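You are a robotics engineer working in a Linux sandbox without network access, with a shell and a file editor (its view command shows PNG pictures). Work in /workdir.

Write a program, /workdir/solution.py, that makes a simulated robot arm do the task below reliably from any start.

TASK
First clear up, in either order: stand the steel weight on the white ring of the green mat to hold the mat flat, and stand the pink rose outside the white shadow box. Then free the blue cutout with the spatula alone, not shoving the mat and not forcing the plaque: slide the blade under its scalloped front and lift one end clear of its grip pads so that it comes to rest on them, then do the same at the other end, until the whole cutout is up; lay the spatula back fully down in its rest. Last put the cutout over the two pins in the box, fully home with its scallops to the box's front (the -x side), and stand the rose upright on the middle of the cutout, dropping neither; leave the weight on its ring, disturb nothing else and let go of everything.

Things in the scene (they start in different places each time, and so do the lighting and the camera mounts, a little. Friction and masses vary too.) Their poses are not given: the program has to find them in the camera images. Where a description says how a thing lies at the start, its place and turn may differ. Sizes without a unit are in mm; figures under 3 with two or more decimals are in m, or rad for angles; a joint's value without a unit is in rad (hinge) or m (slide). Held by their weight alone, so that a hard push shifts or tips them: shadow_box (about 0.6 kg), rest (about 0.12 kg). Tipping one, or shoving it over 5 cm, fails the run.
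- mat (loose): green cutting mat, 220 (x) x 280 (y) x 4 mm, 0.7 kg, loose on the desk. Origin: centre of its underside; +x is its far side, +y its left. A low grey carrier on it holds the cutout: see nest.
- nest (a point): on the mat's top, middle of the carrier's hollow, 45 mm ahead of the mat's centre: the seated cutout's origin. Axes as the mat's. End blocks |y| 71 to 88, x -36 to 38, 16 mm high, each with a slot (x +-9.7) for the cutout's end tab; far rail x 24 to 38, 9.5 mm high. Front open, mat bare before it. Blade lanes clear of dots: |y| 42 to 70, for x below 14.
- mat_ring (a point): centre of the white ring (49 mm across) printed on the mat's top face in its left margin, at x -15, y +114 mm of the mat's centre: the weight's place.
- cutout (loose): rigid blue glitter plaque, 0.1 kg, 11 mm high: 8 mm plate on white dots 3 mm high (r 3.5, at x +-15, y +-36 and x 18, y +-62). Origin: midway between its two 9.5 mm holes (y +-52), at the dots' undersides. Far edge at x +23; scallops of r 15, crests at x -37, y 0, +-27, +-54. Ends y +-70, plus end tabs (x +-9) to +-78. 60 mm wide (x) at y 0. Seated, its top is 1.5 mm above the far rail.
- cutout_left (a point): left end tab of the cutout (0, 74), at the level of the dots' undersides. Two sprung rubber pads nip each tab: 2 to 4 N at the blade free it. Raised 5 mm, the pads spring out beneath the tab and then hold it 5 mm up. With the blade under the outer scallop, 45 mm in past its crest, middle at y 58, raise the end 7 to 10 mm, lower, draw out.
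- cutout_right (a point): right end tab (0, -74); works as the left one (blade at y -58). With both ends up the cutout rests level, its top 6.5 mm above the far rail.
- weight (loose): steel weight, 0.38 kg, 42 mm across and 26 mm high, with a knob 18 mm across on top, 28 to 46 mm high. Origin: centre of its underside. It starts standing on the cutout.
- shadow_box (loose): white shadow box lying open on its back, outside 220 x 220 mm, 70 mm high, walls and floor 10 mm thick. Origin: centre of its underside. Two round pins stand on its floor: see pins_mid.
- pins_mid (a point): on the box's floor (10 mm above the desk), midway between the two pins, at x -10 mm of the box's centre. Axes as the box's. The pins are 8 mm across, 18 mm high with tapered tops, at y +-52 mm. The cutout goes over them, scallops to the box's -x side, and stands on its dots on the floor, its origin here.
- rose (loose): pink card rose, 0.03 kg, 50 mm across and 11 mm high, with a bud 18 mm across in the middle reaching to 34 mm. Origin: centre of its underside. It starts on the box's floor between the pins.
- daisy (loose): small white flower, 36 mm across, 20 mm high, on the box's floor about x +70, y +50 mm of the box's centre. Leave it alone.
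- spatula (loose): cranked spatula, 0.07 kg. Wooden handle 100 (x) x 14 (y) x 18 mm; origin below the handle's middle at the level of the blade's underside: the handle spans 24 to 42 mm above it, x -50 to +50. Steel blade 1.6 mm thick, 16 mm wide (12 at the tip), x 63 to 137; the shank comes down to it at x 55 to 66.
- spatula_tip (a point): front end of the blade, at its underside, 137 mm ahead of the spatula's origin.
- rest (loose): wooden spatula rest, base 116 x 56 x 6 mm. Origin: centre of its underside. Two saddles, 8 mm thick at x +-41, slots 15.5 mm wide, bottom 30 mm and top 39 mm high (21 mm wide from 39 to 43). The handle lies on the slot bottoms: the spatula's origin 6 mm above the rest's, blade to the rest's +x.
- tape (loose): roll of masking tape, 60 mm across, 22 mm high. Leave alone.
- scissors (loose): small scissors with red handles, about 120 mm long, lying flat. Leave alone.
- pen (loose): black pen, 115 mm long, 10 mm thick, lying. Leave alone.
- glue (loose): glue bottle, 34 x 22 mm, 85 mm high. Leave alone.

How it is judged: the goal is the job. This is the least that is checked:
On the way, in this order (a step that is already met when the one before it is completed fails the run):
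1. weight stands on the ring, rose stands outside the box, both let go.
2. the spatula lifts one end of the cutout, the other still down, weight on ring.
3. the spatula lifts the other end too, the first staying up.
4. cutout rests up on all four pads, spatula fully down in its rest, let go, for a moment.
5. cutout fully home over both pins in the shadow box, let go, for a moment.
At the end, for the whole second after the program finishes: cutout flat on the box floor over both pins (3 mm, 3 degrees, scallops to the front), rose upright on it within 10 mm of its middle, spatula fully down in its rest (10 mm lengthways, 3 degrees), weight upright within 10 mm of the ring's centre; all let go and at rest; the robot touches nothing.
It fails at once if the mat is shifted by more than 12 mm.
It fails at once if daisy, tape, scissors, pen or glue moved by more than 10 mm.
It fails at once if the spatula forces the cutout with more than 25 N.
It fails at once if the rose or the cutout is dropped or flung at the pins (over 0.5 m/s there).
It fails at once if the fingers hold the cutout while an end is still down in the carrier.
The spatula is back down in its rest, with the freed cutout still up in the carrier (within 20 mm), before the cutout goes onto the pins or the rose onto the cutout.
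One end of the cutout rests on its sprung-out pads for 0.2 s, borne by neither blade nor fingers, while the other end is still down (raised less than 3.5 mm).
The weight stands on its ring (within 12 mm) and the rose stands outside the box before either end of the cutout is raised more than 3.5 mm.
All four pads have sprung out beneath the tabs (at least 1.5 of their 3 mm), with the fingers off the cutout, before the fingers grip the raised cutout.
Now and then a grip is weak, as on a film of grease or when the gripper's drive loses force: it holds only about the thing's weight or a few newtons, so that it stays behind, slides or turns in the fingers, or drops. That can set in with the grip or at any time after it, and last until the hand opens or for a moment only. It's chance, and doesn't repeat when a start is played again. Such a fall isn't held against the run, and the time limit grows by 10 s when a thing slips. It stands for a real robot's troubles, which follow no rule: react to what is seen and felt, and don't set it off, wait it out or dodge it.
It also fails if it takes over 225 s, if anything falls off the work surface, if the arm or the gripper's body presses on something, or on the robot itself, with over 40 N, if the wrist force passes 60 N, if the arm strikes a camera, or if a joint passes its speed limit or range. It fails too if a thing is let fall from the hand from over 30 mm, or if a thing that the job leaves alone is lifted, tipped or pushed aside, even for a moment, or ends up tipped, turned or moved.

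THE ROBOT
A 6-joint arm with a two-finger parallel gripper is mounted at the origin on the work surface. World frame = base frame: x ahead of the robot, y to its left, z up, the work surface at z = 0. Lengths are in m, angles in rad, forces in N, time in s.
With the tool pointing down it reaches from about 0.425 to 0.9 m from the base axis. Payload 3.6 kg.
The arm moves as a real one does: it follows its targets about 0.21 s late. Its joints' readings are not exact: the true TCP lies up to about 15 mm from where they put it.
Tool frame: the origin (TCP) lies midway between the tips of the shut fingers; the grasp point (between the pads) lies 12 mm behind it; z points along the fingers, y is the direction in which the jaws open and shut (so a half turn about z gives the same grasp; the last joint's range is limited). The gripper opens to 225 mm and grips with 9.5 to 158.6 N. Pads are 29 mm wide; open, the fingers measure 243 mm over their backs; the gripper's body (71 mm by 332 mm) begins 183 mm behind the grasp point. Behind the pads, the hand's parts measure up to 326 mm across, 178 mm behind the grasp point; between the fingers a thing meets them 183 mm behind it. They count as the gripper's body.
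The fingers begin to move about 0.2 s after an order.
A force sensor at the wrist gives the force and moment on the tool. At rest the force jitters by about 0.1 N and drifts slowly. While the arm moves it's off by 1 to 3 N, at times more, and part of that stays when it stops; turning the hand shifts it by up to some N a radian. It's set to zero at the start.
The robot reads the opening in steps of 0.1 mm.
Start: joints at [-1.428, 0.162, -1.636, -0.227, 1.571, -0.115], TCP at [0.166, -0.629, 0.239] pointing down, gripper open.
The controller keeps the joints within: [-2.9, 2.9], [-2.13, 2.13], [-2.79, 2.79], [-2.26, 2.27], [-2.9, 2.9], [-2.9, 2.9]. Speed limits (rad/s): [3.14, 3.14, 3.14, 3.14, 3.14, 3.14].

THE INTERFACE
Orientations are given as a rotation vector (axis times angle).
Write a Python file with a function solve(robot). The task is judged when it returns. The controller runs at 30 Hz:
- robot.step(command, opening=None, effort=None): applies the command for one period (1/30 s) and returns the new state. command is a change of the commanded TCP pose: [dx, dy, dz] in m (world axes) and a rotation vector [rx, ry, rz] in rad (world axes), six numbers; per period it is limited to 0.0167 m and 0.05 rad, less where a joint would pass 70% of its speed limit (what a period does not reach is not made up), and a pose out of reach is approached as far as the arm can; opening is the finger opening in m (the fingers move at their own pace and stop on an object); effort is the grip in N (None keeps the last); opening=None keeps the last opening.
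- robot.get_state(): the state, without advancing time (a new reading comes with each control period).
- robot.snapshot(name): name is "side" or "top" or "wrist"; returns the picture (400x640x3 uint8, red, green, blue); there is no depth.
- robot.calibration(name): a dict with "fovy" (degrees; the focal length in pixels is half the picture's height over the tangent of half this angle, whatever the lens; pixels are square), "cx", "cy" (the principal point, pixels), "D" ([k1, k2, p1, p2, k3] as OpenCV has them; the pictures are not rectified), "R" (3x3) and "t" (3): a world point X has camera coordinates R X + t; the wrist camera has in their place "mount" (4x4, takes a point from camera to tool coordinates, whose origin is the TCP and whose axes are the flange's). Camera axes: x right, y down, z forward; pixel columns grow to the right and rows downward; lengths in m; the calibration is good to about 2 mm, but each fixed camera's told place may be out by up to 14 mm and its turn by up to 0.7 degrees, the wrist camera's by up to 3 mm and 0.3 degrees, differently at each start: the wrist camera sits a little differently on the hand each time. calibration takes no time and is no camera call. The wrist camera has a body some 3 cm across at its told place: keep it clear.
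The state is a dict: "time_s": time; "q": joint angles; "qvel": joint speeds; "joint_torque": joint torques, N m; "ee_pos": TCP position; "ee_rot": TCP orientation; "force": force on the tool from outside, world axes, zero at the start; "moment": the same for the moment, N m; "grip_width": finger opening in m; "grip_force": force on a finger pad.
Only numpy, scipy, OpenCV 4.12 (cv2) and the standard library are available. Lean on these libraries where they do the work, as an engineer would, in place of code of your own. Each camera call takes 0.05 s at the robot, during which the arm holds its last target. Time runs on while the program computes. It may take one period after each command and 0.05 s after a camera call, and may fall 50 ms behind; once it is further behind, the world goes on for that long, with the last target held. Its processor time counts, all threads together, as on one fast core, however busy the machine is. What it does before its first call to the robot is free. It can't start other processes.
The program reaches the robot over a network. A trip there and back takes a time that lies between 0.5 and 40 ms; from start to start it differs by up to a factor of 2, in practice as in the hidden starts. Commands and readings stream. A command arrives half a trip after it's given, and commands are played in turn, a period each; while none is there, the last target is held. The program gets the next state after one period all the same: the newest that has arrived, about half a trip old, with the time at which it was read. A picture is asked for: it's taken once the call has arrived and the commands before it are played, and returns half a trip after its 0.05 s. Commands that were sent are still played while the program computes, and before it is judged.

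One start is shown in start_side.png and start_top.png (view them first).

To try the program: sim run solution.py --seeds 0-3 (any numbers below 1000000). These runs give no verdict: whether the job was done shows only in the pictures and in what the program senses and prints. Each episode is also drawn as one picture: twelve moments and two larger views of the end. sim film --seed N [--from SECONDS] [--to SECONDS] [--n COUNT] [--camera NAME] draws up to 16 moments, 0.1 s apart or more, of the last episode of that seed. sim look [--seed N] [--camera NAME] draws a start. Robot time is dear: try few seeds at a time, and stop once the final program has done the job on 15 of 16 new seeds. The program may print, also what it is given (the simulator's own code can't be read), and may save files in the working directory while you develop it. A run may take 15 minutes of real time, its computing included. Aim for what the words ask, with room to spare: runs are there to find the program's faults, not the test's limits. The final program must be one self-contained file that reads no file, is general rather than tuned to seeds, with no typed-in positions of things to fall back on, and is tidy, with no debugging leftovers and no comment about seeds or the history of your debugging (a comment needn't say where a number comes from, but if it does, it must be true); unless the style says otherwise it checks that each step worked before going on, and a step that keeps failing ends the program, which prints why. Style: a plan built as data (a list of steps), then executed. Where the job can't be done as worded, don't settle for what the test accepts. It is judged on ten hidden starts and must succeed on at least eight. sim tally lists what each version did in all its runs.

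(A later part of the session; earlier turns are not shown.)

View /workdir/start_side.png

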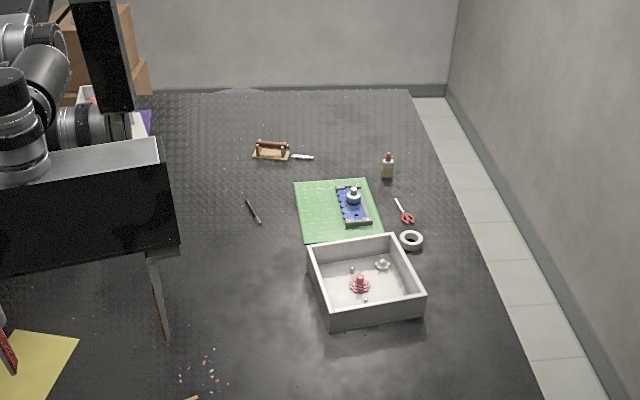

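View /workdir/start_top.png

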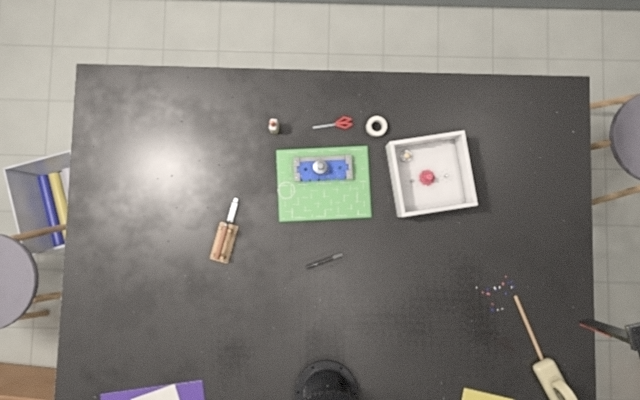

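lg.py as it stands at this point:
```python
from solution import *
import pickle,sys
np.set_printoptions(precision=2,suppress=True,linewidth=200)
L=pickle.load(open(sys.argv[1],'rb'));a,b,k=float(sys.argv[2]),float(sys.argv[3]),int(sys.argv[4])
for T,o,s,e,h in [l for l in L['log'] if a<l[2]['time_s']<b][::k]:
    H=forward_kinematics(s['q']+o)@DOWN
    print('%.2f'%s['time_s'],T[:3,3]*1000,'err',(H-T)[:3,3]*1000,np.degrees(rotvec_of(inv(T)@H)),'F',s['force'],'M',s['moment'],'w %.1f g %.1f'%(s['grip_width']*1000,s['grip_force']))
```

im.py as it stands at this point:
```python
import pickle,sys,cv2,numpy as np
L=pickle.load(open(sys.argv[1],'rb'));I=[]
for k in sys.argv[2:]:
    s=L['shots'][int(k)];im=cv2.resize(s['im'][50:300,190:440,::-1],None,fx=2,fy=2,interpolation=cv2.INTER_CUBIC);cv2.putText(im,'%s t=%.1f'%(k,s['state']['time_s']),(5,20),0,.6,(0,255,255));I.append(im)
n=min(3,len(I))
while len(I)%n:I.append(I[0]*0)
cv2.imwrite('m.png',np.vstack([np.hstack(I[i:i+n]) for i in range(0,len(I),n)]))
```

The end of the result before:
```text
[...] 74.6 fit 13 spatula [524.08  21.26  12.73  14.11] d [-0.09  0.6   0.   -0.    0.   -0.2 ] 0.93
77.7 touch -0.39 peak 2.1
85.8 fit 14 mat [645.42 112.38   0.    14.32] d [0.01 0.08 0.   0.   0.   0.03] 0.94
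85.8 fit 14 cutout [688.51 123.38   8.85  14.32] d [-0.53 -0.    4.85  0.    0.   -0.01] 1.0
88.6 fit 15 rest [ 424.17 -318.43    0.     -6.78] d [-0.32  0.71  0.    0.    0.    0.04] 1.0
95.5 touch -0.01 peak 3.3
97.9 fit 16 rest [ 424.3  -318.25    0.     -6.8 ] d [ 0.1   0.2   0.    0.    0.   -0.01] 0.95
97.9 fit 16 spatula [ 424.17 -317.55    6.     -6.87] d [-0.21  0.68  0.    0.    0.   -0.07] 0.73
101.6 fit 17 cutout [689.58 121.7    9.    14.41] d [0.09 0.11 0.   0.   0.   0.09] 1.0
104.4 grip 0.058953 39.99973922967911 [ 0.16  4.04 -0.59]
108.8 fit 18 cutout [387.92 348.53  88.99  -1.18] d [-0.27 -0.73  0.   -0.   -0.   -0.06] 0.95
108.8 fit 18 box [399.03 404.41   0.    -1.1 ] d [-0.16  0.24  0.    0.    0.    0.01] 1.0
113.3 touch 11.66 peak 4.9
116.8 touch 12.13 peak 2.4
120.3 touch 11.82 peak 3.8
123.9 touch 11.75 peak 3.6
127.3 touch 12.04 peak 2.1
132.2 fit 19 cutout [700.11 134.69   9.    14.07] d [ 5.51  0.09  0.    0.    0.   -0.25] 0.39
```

```bash
cd /workdir; f=d/r_21866276.pkl; python3 lg.py $f 63.5 75 4; echo; python3 lg.py $f 111.8 113.6 3;for t in 116.7 120.2 123.8 127.2; do python3 lg.py $f $t 200 1|head -1; done; python3 im.py $f 9 11 12 13 14 15 17 18 19
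```

View /workdir/m.png

```text
63.51 [513.15 137.26  25.33] err [-0.17  0.23  0.25] [0.01 0.   0.03] F [ 0.52  2.48 -0.55] M [-0.09  0.02  0.05] w 13.5 g 100.0
63.64 [513.15 137.26  25.17] err [-0.25  0.22  0.16] [0.01 0.01 0.01] F [ 0.49  2.56 -0.12] M [-0.07  0.01  0.05] w 13.5 g 100.0
63.77 [513.15 137.26  25.01] err [-0.17  0.22  0.2 ] [ 0.01 -0.   -0.03] F [ 0.7   2.57 -0.2 ] M [-0.07 -0.01  0.06] w 13.5 g 100.0
63.91 [513.15 137.26  24.85] err [-0.12  0.25  0.24] [ 0.01 -0.01 -0.03] F [ 0.53  2.79 -0.14] M [-0.08  0.    0.04] w 13.5 g 100.0
64.04 [513.15 137.26  24.69] err [-0.1   0.24  0.23] [ 0.01 -0.01 -0.03] F [ 0.45  2.66 -0.11] M [-0.09 -0.01  0.03] w 13.5 g 100.0
64.17 [513.15 137.26  24.53] err [-0.11  0.25  0.23] [ 0.01 -0.01 -0.03] F [ 0.36  2.6  -0.28] M [-0.08  0.    0.05] w 13.5 g 100.0
64.31 [513.15 137.26  24.37] err [-0.1   0.24  0.23] [ 0.01 -0.01 -0.03] F [ 0.52  2.52 -0.2 ] M [-0.07 -0.    0.06] w 13.5 g 100.0
64.44 [513.15 137.26  24.22] err [-0.09  0.25  0.24] [ 0.01 -0.01 -0.03] F [0.58 2.61 0.01] M [-0.07 -0.    0.03] w 13.5 g 100.0
64.58 [513.15 137.26  24.06] err [-0.02  0.24  0.3 ] [ 0.01 -0.02 -0.03] F [0.43 2.36 0.41] M [-0.06 -0.02  0.04] w 13.5 g 100.0
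64.71 [513.15 137.26  23.9 ] err [0.03 0.26 0.35] [ 0.01 -0.02 -0.03] F [0.25 2.6  1.21] M [-0.07 -0.03  0.05] w 13.5 g 100.0
64.84 [513.15 137.26  24.15] err [ 0.09  0.27 -0.01] [ 0.01 -0.03 -0.03] F [-0.03  2.69  2.11] M [-0.06 -0.04  0.04] w 13.5 g 100.0
64.97 [513.15 137.26  24.15] err [ 0.11  0.26 -0.06] [ 0.01 -0.03 -0.03] F [0.5  2.79 1.89] M [-0.01 -0.23  0.06] w 13.5 g 100.0
65.11 [513.15 137.26  24.15] err [ 0.1   0.26 -0.06] [ 0.01 -0.03 -0.03] F [0.32 2.65 1.98] M [-0.03 -0.19  0.06] w 13.5 g 100.0
65.24 [513.15 137.26  24.63] err [-0.02  0.25 -0.58] [ 0.01 -0.02 -0.03] F [1.1  2.97 1.02] M [ 0.07 -0.52  0.03] w 13.5 g 100.0
65.38 [513.15 137.26  24.75] err [-0.36  0.21 -0.47] [ 0.01  0.01 -0.03] F [0.96 2.51 1.01] M [-0.01 -0.26  0.04] w 13.5 g 100.0
65.51 [513.15 137.26  24.75] err [-0.58  0.2  -0.35] [ 0.02  0.03 -0.03] F [0.67 2.81 0.51] M [-0.01 -0.16  0.06] w 13.5 g 100.0
65.64 [513.38 137.32  24.75] err [-0.35  0.14 -0.01] [ 0.01 -0.   -0.03] F [ 0.65  3.54 -0.11] M [ 0.01 -0.02  0.05] w 13.5 g 100.0
65.78 [514.67 137.65  24.75] err [-1.36 -0.37  0.16] [-0.03 -0.02 -0.03] F [ 0.32  2.79 -0.21] M [-0.07  0.01  0.04] w 13.5 g 100.0
65.91 [516.19 138.04  24.75] err [-1.96 -0.65  0.32] [-0.04 -0.05 -0.03] F [ 0.45  2.61 -0.04] M [-0.07 -0.01  0.03] w 13.5 g 100.0
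66.04 [517.72 138.43  24.75] err [-2.57 -0.91 -0.11] [-0.03  0.01 -0.03] F [ 0.24  2.42 -0.47] M [-0.08 -0.    0.04] w 13.5 g 100.0
66.17 [519.24 138.82  24.75] err [-2.64 -0.93 -0.18] [-0.02  0.02 -0.01] F [ 0.21  2.94 -0.36] M [-0.06  0.01  0.04] w 13.5 g 100.0
66.31 [520.76 139.2   24.75] err [-2.73 -0.79 -0.21] [-0.03  0.02  0.03] F [0.65 2.71 0.01] M [-0.07 -0.    0.05] w 13.5 g 100.0
66.44 [522.29 139.59  24.75] err [-2.68 -0.75 -0.14] [-0.03  0.01  0.05] F [ 0.64  2.74 -0.02] M [-0.07  0.01  0.04] w 13.5 g 100.0
66.58 [523.58 139.92  24.75] err [-2.44 -0.72 -0.12] [-0.03  0.01  0.07] F [0.45 2.86 0.26] M [-0.07 -0.01  0.06] w 13.5 g 100.0
66.71 [523.81 139.98  24.75] err [-1.21 -0.46 -0.07] [-0.03  0.    0.01] F [ 0.52  2.82 -0.13] M [-0.07 -0.02  0.06] w 13.5 g 100.0
66.84 [523.81 139.98  24.75] err [-0.38 -0.26 -0.04] [-0.03 -0.    0.01] F [ 0.34  2.79 -0.41] M [-0.07 -0.01  0.07] w 13.5 g 100.0
66.97 [525.75 140.47  24.75] err [-2.03 -0.71 -0.04] [-0.03  0.    0.  ] F [ 0.1   2.59 -0.28] M [-0.07  0.02  0.06] w 13.5 g 100.0
67.11 [529.62 141.46  24.75] err [-4.98 -1.46 -0.07] [-0.03  0.01  0.  ] F [ 0.13  2.78 -0.1 ] M [-0.08  0.04  0.04] w 13.5 g 100.0
67.24 [533.5  142.45  24.75] err [-6.13 -1.76 -0.01] [-0.03 -0.   -0.  ] F [ 0.36  2.25 -0.07] M [-0.07  0.03  0.03] w 13.5 g 100.0
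67.38 [537.38 143.44  24.75] err [-6.49 -1.85 -0.03] [-0.03 -0.    0.  ] F [ 0.42  2.43 -0.33] M [-0.07  0.03  0.05] w 13.5 g 100.0
67.51 [541.25 144.42  24.75] err [-6.57 -1.89 -0.03] [-0.03 -0.    0.  ] F [ 0.85  3.23 -0.42] M [-0.06 -0.    0.05] w 13.5 g 100.0
67.64 [545.13 145.41  24.75] err [-6.59 -1.9  -0.03] [-0.03 -0.   -0.  ] F [-0.43  3.02 -0.6 ] M [-0.08 -0.    0.06] w 13.5 g 100.0
67.78 [549.   146.4   24.75] err [-6.6  -1.9  -0.02] [-0.03 -0.    0.  ] F [0.12 2.31 0.1 ] M [-0.08 -0.    0.07] w 13.5 g 100.0
67.91 [552.88 147.39  24.75] err [-6.62 -1.9  -0.04] [-0.03  0.    0.  ] F [0.78 2.36 0.24] M [-0.08  0.    0.05] w 13.5 g 100.0
68.04 [556.76 148.37  24.75] err [-6.6  -1.88 -0.02] [-0.03 -0.    0.  ] F [ 0.6   2.99 -0.1 ] M [-0.08  0.01  0.04] w 13.5 g 100.0
68.17 [560.63 149.36  24.75] err [-6.57 -1.9  -0.  ] [-0.03 -0.    0.  ] F [0.87 3.04 0.07] M [-0.06 -0.    0.06] w 13.5 g 100.0
68.31 [563.35 150.05  24.75] err [-5.42 -1.59 -0.  ] [-0.03 -0.01  0.  ] F [ 0.77  2.4  -0.55] M [-0.07 -0.02  0.04] w 13.5 g 100.0
68.44 [563.54 150.1   24.75] err [-2.25 -0.81  0.01] [-0.03 -0.01  0.  ] F [ 0.87  3.06 -0.18] M [-0.05 -0.06  0.03] w 13.5 g 100.0
68.58 [563.54 150.1   24.75] err [-0.64 -0.38  0.01] [-0.03 -0.01  0.  ] F [0.39 2.67 0.37] M [-0.05 -0.06  0.05] w 13.5 g 100.0
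68.71 [563.54 150.1   24.89] err [-0.18 -0.27 -0.15] [-0.03 -0.   -0.  ] F [0.37 2.44 0.32] M [-0.06 -0.02  0.03] w 13.5 g 100.0
68.84 [563.54 150.1   25.68] err [-0.07 -0.25 -0.87] [-0.03 -0.   -0.  ] F [ 0.31  2.59 -0.24] M [-0.07 -0.01  0.03] w 13.5 g 100.0
68.97 [563.54 150.1   26.61] err [-0.24  0.01 -1.69] [ 0.01  0.03 -0.  ] F [ 0.15  2.98 -0.3 ] M [-0.05  0.02  0.06] w 13.5 g 100.0
69.11 [563.54 150.1   27.54] err [-0.07  0.04 -1.58] [ 0.01 -0.   -0.  ] F [ 0.5   2.7  -0.47] M [-0.09  0.    0.05] w 13.5 g 100.0
69.24 [563.54 150.1   28.47] err [-0.32  0.04 -1.75] [0.01 0.02 0.  ] F [ 1.13  2.89 -3.06] M [-0.1   0.04  0.04] w 13.5 g 100.0
69.38 [563.54 150.1   29.4 ] err [-0.34  0.02 -1.77] [ 0.01  0.02 -0.  ] F [ 0.32  2.68 -2.87] M [-0.08  0.21  0.06] w 13.5 g 100.0
69.51 [563.54 150.1   30.33] err [-0.24  0.05 -1.68] [ 0.01  0.01 -0.  ] F [ 0.04  3.18 -2.93] M [-0.04  0.34  0.08] w 13.5 g 100.0
69.64 [563.54 150.1   31.26] err [-0.17  0.05 -1.65] [ 0.01  0.   -0.  ] F [ 0.27  2.86 -3.12] M [-0.01  0.36  0.07] w 13.5 g 100.0
69.78 [563.54 150.1   32.19] err [-0.05  0.07 -1.57] [ 0.01 -0.01  0.  ] F [ 0.03  3.02 -1.41] M [-0.07  0.11  0.03] w 13.5 g 100.0
69.91 [563.54 150.1   33.07] err [ 0.35  0.11 -1.21] [ 0.01 -0.06 -0.  ] F [-0.14  2.96 -1.04] M [-0.05  0.13  0.06] w 13.5 g 100.0
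70.04 [563.54 150.1   33.35] err [ 0.16  0.08 -0.74] [ 0.01 -0.03 -0.  ] F [ 0.65  2.74 -1.02] M [-0.13  0.09  0.05] w 13.5 g 100.0
70.17 [563.54 150.1   33.06] err [0.09 0.07 0.09] [ 0.01 -0.02 -0.  ] F [ 0.48  2.57 -1.  ] M [-0.15  0.08  0.04] w 13.5 g 100.0
70.31 [563.54 150.1   31.43] err [0.1  0.07 1.75] [ 0.01 -0.02 -0.  ] F [ 0.42  2.66 -1.34] M [-0.13  0.11  0.02] w 13.5 g 100.0
70.44 [563.54 150.1   29.51] err [0.32 0.1  3.19] [ 0.01 -0.03 -0.  ] F [ 1.55  3.58 -0.44] M [-0.   -0.01  0.07] w 13.5 g 100.0
70.58 [563.54 150.1   27.59] err [0.11 0.07 3.23] [ 0.01 -0.02 -0.  ] F [ 0.82  2.77 -1.13] M [-0.1   0.09  0.04] w 13.5 g 100.0
70.71 [563.54 150.1   26.25] err [-0.06  0.06  2.54] [ 0.01 -0.   -0.  ] F [ 0.55  2.95 -0.62] M [-0.07  0.01  0.05] w 13.5 g 100.0
70.84 [563.54 150.1   26.15] err [-0.18  0.04  0.89] [ 0.01  0.02 -0.  ] F [ 0.85  2.98 -0.49] M [-0.08 -0.    0.06] w 13.5 g 100.0
70.97 [562.58 149.86  26.15] err [0.78 0.29 0.12] [ 0.01  0.01 -0.  ] F [ 0.43  2.53 -0.36] M [-0.09  0.01  0.03] w 13.5 g 100.0
71.11 [557.16 148.48  26.15] err [ 5.84  1.63 -0.19] [ 0.01  0.01 -0.  ] F [1.17 2.26 0.53] M [-0.06 -0.1   0.06] w 13.5 g 100.0
71.24 [550.77 146.85  26.15] err [ 9.15  2.56 -0.26] [ 0.01  0.02 -0.03] F [ 0.56  2.21 -0.79] M [-0.06 -0.06  0.04] w 13.5 g 100.0
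71.38 [544.39 145.22  26.15] err [10.44  2.76  0.05] [ 0.01 -0.01  0.02] F [0.28 2.45 0.06] M [-0.06 -0.01  0.04] w 13.5 g 100.0
71.51 [538.   143.6   26.15] err [10.8   2.76  0.16] [ 0.01 -0.02  0.  ] F [ 0.95  3.62 -0.07] M [-0.07 -0.    0.06] w 13.5 g 100.0
71.64 [531.62 141.97  26.15] err [10.89  2.72  0.17] [ 0.01 -0.02 -0.01] F [1.21 3.15 0.18] M [-0.09 -0.01  0.04] w 13.5 g 100.0
71.78 [525.23 140.34  26.15] err [10.9   2.73  0.14] [ 0.01 -0.02 -0.02] F [0.61 2.19 0.48] M [-0.07 -0.01  0.04] w 13.5 g 100.0
71.91 [518.85 138.72  26.15] err [10.9   2.75  0.11] [ 0.01 -0.02 -0.01] F [0.81 2.8  0.76] M [-0.07  0.    0.05] w 13.5 g 100.0
72.04 [512.47 137.09  26.15] err [10.87  2.79  0.06] [ 0.01 -0.01 -0.01] F [1.02 2.88 0.13] M [-0.08 -0.01  0.04] w 13.5 g 100.0
72.17 [509.27 136.28  26.15] err [7.69 2.01 0.03] [ 0.01 -0.01 -0.01] F [-0.15  2.99 -0.11] M [-0.09  0.02  0.05] w 13.5 g 100.0
72.31 [509.27 136.28  26.15] err [ 2.75  0.79 -0.02] [ 0.02 -0.   -0.  ] F [ 0.22  2.74 -0.59] M [-0.11  0.08  0.06] w 13.5 g 100.0
72.44 [509.27 136.28  26.15] err [ 0.75  0.28 -0.01] [ 0.01 -0.01 -0.  ] F [ 0.26  2.59 -0.23] M [-0.09  0.03  0.05] w 13.5 g 100.0
72.58 [509.27 136.28  27.35] err [ 0.17  0.13 -1.22] [ 0.01 -0.01 -0.  ] F [0.38 3.03 0.02] M [-0.08 -0.    0.05] w 13.5 g 100.0
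72.71 [509.27 136.28  31.75] err [ 0.55  0.17 -4.78] [ 0.  -0.1 -0. ] F [ 1.4   2.98 -0.24] M [-0.05 -0.08  0.05] w 13.5 g 100.0
72.84 [509.27 136.28  32.15] err [-0.73  0.01 -3.33] [ 0.02  0.06 -0.  ] F [ 0.34  3.4  -0.15] M [-0.08  0.03  0.04] w 13.5 g 100.0
72.97 [509.27 136.28  32.15] err [-0.06  0.07 -0.87] [ 0.01  0.   -0.  ] F [0.75 2.69 0.25] M [-0.07 -0.01  0.05] w 13.5 g 100.0
73.11 [509.27 136.28  32.15] err [ 0.    0.07 -0.2 ] [ 0.01 -0.01 -0.  ] F [0.46 2.71 0.09] M [-0.06  0.    0.03] w 13.5 g 100.0
73.33 [509.56 135.15  32.15] err [-0.32  1.22 -0.06] [ 0.02 -0.01 -0.  ] F [ 0.55  2.72 -0.23] M [-0.09 -0.    0.04] w 13.5 g 100.0
73.46 [513.59 119.41  32.22] err [-4.2  16.41 -0.1 ] [ 0.02 -0.01 -0.01] F [0.12 4.27 0.11] M [0.08 0.06 0.05] w 13.5 g 100.0
73.59 [522.21  85.69  32.37] err [-10.85  42.26  -0.27] [0.02 0.   0.03] F [-0.74  6.61  0.51] M [0.26 0.08 0.06] w 13.5 g 100.0
73.72 [531.99  47.47  32.54] err [-14.31  58.39   0.28] [ 0.02 -0.07  0.03] F [-1.61  4.27 -0.16] M [0.23 0.07 0.05] w 13.5 g 100.0
73.86 [537.17  27.23  32.63] err [-10.09  45.74   1.43] [ 0.   -0.19 -0.  ] F [ 1.06  2.34 -0.15] M [-0.22 -0.04  0.05] w 13.5 g 100.0
73.99 [538.03  23.86  32.64] err [-3.44 20.79  2.58] [-0.07 -0.3  -0.04] F [1.84 0.29 0.54] M [-0.43 -0.07  0.03] w 13.5 g 100.0
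74.12 [538.03  23.86  32.64] err [-0.29  6.28  2.26] [-0.07 -0.25 -0.04] F [ 0.19  1.24 -0.46] M [-0.3  -0.04  0.05] w 13.5 g 100.0
74.26 [538.03  23.86  32.64] err [0.05 1.82 1.09] [-0.02 -0.12 -0.01] F [ 1.14  2.3  -0.52] M [-0.13 -0.01  0.05] w 13.5 g 100.0
74.39 [538.03  23.86  32.64] err [0.04 0.7  0.44] [ 0.   -0.06  0.01] F [ 0.5   2.97 -0.13] M [-0.09  0.01  0.06] w 13.5 g 100.0
74.53 [538.03  23.86  32.64] err [-0.01  0.4   0.12] [ 0.02 -0.03  0.02] F [ 0.31  2.79 -0.26] M [-0.07  0.01  0.04] w 13.5 g 100.0
74.74 [538.93  24.39  31.14] err [-0.95 -0.25  1.44] [ 0.02 -0.01  0.01] F [ 0.51  2.96 -0.13] M [-0.07 -0.01  0.03] w 13.5 g 100.0
74.88 [540.73  25.46  28.14] err [-2.92 -1.29  3.37] [0.04 0.08 0.02] F [ 0.08  3.12 -0.6 ] M [-0.06  0.07  0.06] w 13.5 g 100.0

111.83 [382.04 404.74  30.52] err [-0.21  0.11  0.84] [ 0.   -0.    0.02] F [-1.91  3.48 -0.7 ] M [-0.1   0.01  0.05] w 59.0 g 40.0
111.93 [382.04 404.74  30.12] err [-0.18  0.09  0.86] [-0.   -0.    0.02] F [-1.61  3.52 -0.45] M [-0.1   0.02  0.04] w 59.0 g 40.0
112.03 [382.04 404.74  29.72] err [-0.19  0.11  0.86] [-0.   -0.    0.02] F [-1.88  3.36 -0.29] M [-0.11  0.01  0.04] w 59.0 g 40.0
112.13 [382.04 404.74  29.33] err [-0.18  0.11  0.86] [-0.   -0.    0.02] F [-1.54  3.42 -0.55] M [-0.09  0.01  0.05] w 59.0 g 40.0
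112.23 [382.04 404.74  28.93] err [-0.17  0.12  0.89] [-0.   -0.    0.02] F [-1.61  3.33 -0.74] M [-0.1   0.04  0.04] w 59.0 g 40.0
112.33 [382.04 404.74  28.53] err [-0.17  0.13  0.9 ] [-0.01 -0.    0.02] F [-1.63  3.55 -0.69] M [-0.1   0.01  0.05] w 59.0 g 40.0
112.43 [382.04 404.74  28.14] err [-0.17  0.13  0.88] [-0.   -0.    0.02] F [-1.81  3.62 -0.85] M [-0.1   0.01  0.05] w 59.0 g 40.0
112.53 [382.04 404.74  27.74] err [-0.18  0.12  0.88] [-0.   -0.    0.02] F [-1.74  3.55 -0.96] M [-0.09  0.01  0.05] w 59.0 g 40.0
112.63 [382.04 404.74  27.34] err [-0.16  0.14  0.9 ] [-0.01 -0.    0.02] F [-1.39  3.31 -0.31] M [-0.15 -0.07  0.05] w 59.0 g 40.0
112.73 [382.04 404.74  26.95] err [-0.1   0.18  0.95] [-0.01 -0.01  0.02] F [-1.    3.35 -0.22] M [-0.18 -0.19  0.06] w 59.0 g 40.0
112.83 [382.04 404.74  26.55] err [-0.04  0.21  1.  ] [-0.02 -0.01  0.02] F [-0.84  3.16  0.42] M [-0.26 -0.35  0.08] w 59.0 g 40.0
112.93 [382.04 404.74  26.15] err [0.05 0.24 1.08] [-0.03 -0.02  0.02] F [-0.15  2.68  1.  ] M [-0.4  -0.59  0.09] w 59.0 g 40.0
113.03 [382.04 404.74  27.16] err [ 0.13  0.32 -0.24] [-0.04 -0.03  0.02] F [0.3  2.99 0.85] M [-0.37 -0.71  0.06] w 59.0 g 40.0
113.13 [382.04 404.74  27.16] err [ 0.09  0.31 -0.33] [-0.04 -0.03  0.02] F [-0.61  3.33  0.14] M [-0.25 -0.43  0.08] w 59.0 g 40.0
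113.23 [382.04 404.74  27.16] err [ 0.09  0.27 -0.35] [-0.03 -0.02  0.02] F [-0.61  3.33 -0.53] M [-0.25 -0.41  0.1 ] w 59.0 g 40.0
113.33 [382.04 404.74  27.51] err [-0.31  0.01 -0.72] [0.01 0.01 0.02] F [-0.59  3.74 -0.87] M [-0.03 -0.47  0.09] w 59.0 g 40.0
113.43 [382.04 404.74  28.94] err [-0.46 -0.15 -2.01] [0.02 0.02 0.02] F [-0.44  3.74 -1.23] M [ 0.01 -0.48  0.09] w 59.0 g 40.0
113.53 [382.04 404.74  30.72] err [-0.61 -0.25 -3.34] [0.04 0.03 0.02] F [-1.58  3.52 -1.14] M [-0.12 -0.04  0.05] w 59.0 g 40.0
116.73 [382.07 406.24  27.63] err [ 0.02  0.07 -0.29] [-0.02 -0.01  0.01] F [-1.31  1.76  0.81] M [-0.72 -0.17  0.03] w 59.0 g 40.0
120.23 [382.01 403.24  27.32] err [ 0.3   0.32 -0.27] [-0.03 -0.05 -0.  ] F [-1.67  5.19 -0.76] M [ 0.49 -0.03  0.06] w 59.0 g 40.0
123.83 [383.54 404.71  27.25] err [-0.33  0.09 -0.35] [ 0.02 -0.01 -0.03] F [-2.57  2.81 -0.89] M [-0.37  0.38  0.03] w 59.0 g 40.0
127.23 [380.54 404.77  27.54] err [ 0.4  -0.   -0.29] [-0.07  0.    0.01] F [0.28 2.61 1.22] M [-0.44 -0.7   0.05] w 59.0 g 40.0
Traceback (most recent call last):
  File "/workdir/lg.py", line 7, in <module>
    print('%.2f'%s['time_s'],T[:3,3]*1000,'err',(H-T)[:3,3]*1000,np.degrees(rotvec_of(inv(T)@H)),'F',s['force'],'M',s['moment'],'w %.1f g %.1f'%(s['grip_width']*1000,s['grip_force']))
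    ~~~~~^^^^^^^^^^^^^^^^^^^^^^^^^^^^^^^^^^^^^^^^^^^^^^^^^^^^^^^^^^^^^^^^^^^^^^^^^^^^^^^^^^^^^^^^^^^^^^^^^^^^^^^^^^^^^^^^^^^^^^^^^^^^^^^^^^^^^^^^^^^^^^^^^^^^^^^^^^^^^^^^^^^^^^^^^^^^^^
BrokenPipeError: [Errno 32] Broken pipe
Traceback (most recent call last):
  File "/workdir/lg.py", line 7, in <module>
    print('%.2f'%s['time_s'],T[:3,3]*1000,'err',(H-T)[:3,3]*1000,np.degrees(rotvec_of(inv(T)@H)),'F',s['force'],'M',s['moment'],'w %.1f g %.1f'%(s['grip_width']*1000,s['grip_force']))
    ~~~~~^^^^^^^^^^^^^^^^^^^^^^^^^^^^^^^^^^^^^^^^^^^^^^^^^^^^^^^^^^^^^^^^^^^^^^^^^^^^^^^^^^^^^^^^^^^^^^^^^^^^^^^^^^^^^^^^^^^^^^^^^^^^^^^^^^^^^^^^^^^^^^^^^^^^^^^^^^^^^^^^^^^^^^^^^^^^^^
BrokenPipeError: [Errno 32] Broken pipe
Traceback (most recent call last):
  File "/workdir/lg.py", line 7, in <module>
    print('%.2f'%s['time_s'],T[:3,3]*1000,'err',(H-T)[:3,3]*1000,np.degrees(rotvec_of(inv(T)@H)),'F',s['force'],'M',s['moment'],'w %.1f g %.1f'%(s['grip_width']*1000,s['grip_force']))
    ~~~~~^^^^^^^^^^^^^^^^^^^^^^^^^^^^^^^^^^^^^^^^^^^^^^^^^^^^^^^^^^^^^^^^^^^^^^^^^^^^^^^^^^^^^^^^^^^^^^^^^^^^^^^^^^^^^^^^^^^^^^^^^^^^^^^^^^^^^^^^^^^^^^^^^^^^^^^^^^^^^^^^^^^^^^^^^^^^^^
BrokenPipeError: [Errno 32] Broken pipe
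Traceback (most recent call last):
  File "/workdir/lg.py", line 7, in <module>
    print('%.2f'%s['time_s'],T[:3,3]*1000,'err',(H-T)[:3,3]*1000,np.degrees(rotvec_of(inv(T)@H)),'F',s['force'],'M',s['moment'],'w %.1f g %.1f'%(s['grip_width']*1000,s['grip_force']))
    ~~~~~^^^^^^^^^^^^^^^^^^^^^^^^^^^^^^^^^^^^^^^^^^^^^^^^^^^^^^^^^^^^^^^^^^^^^^^^^^^^^^^^^^^^^^^^^^^^^^^^^^^^^^^^^^^^^^^^^^^^^^^^^^^^^^^^^^^^^^^^^^^^^^^^^^^^^^^^^^^^^^^^^^^^^^^^^^^^^^
BrokenPipeError: [Errno 32] Broken pipe
```

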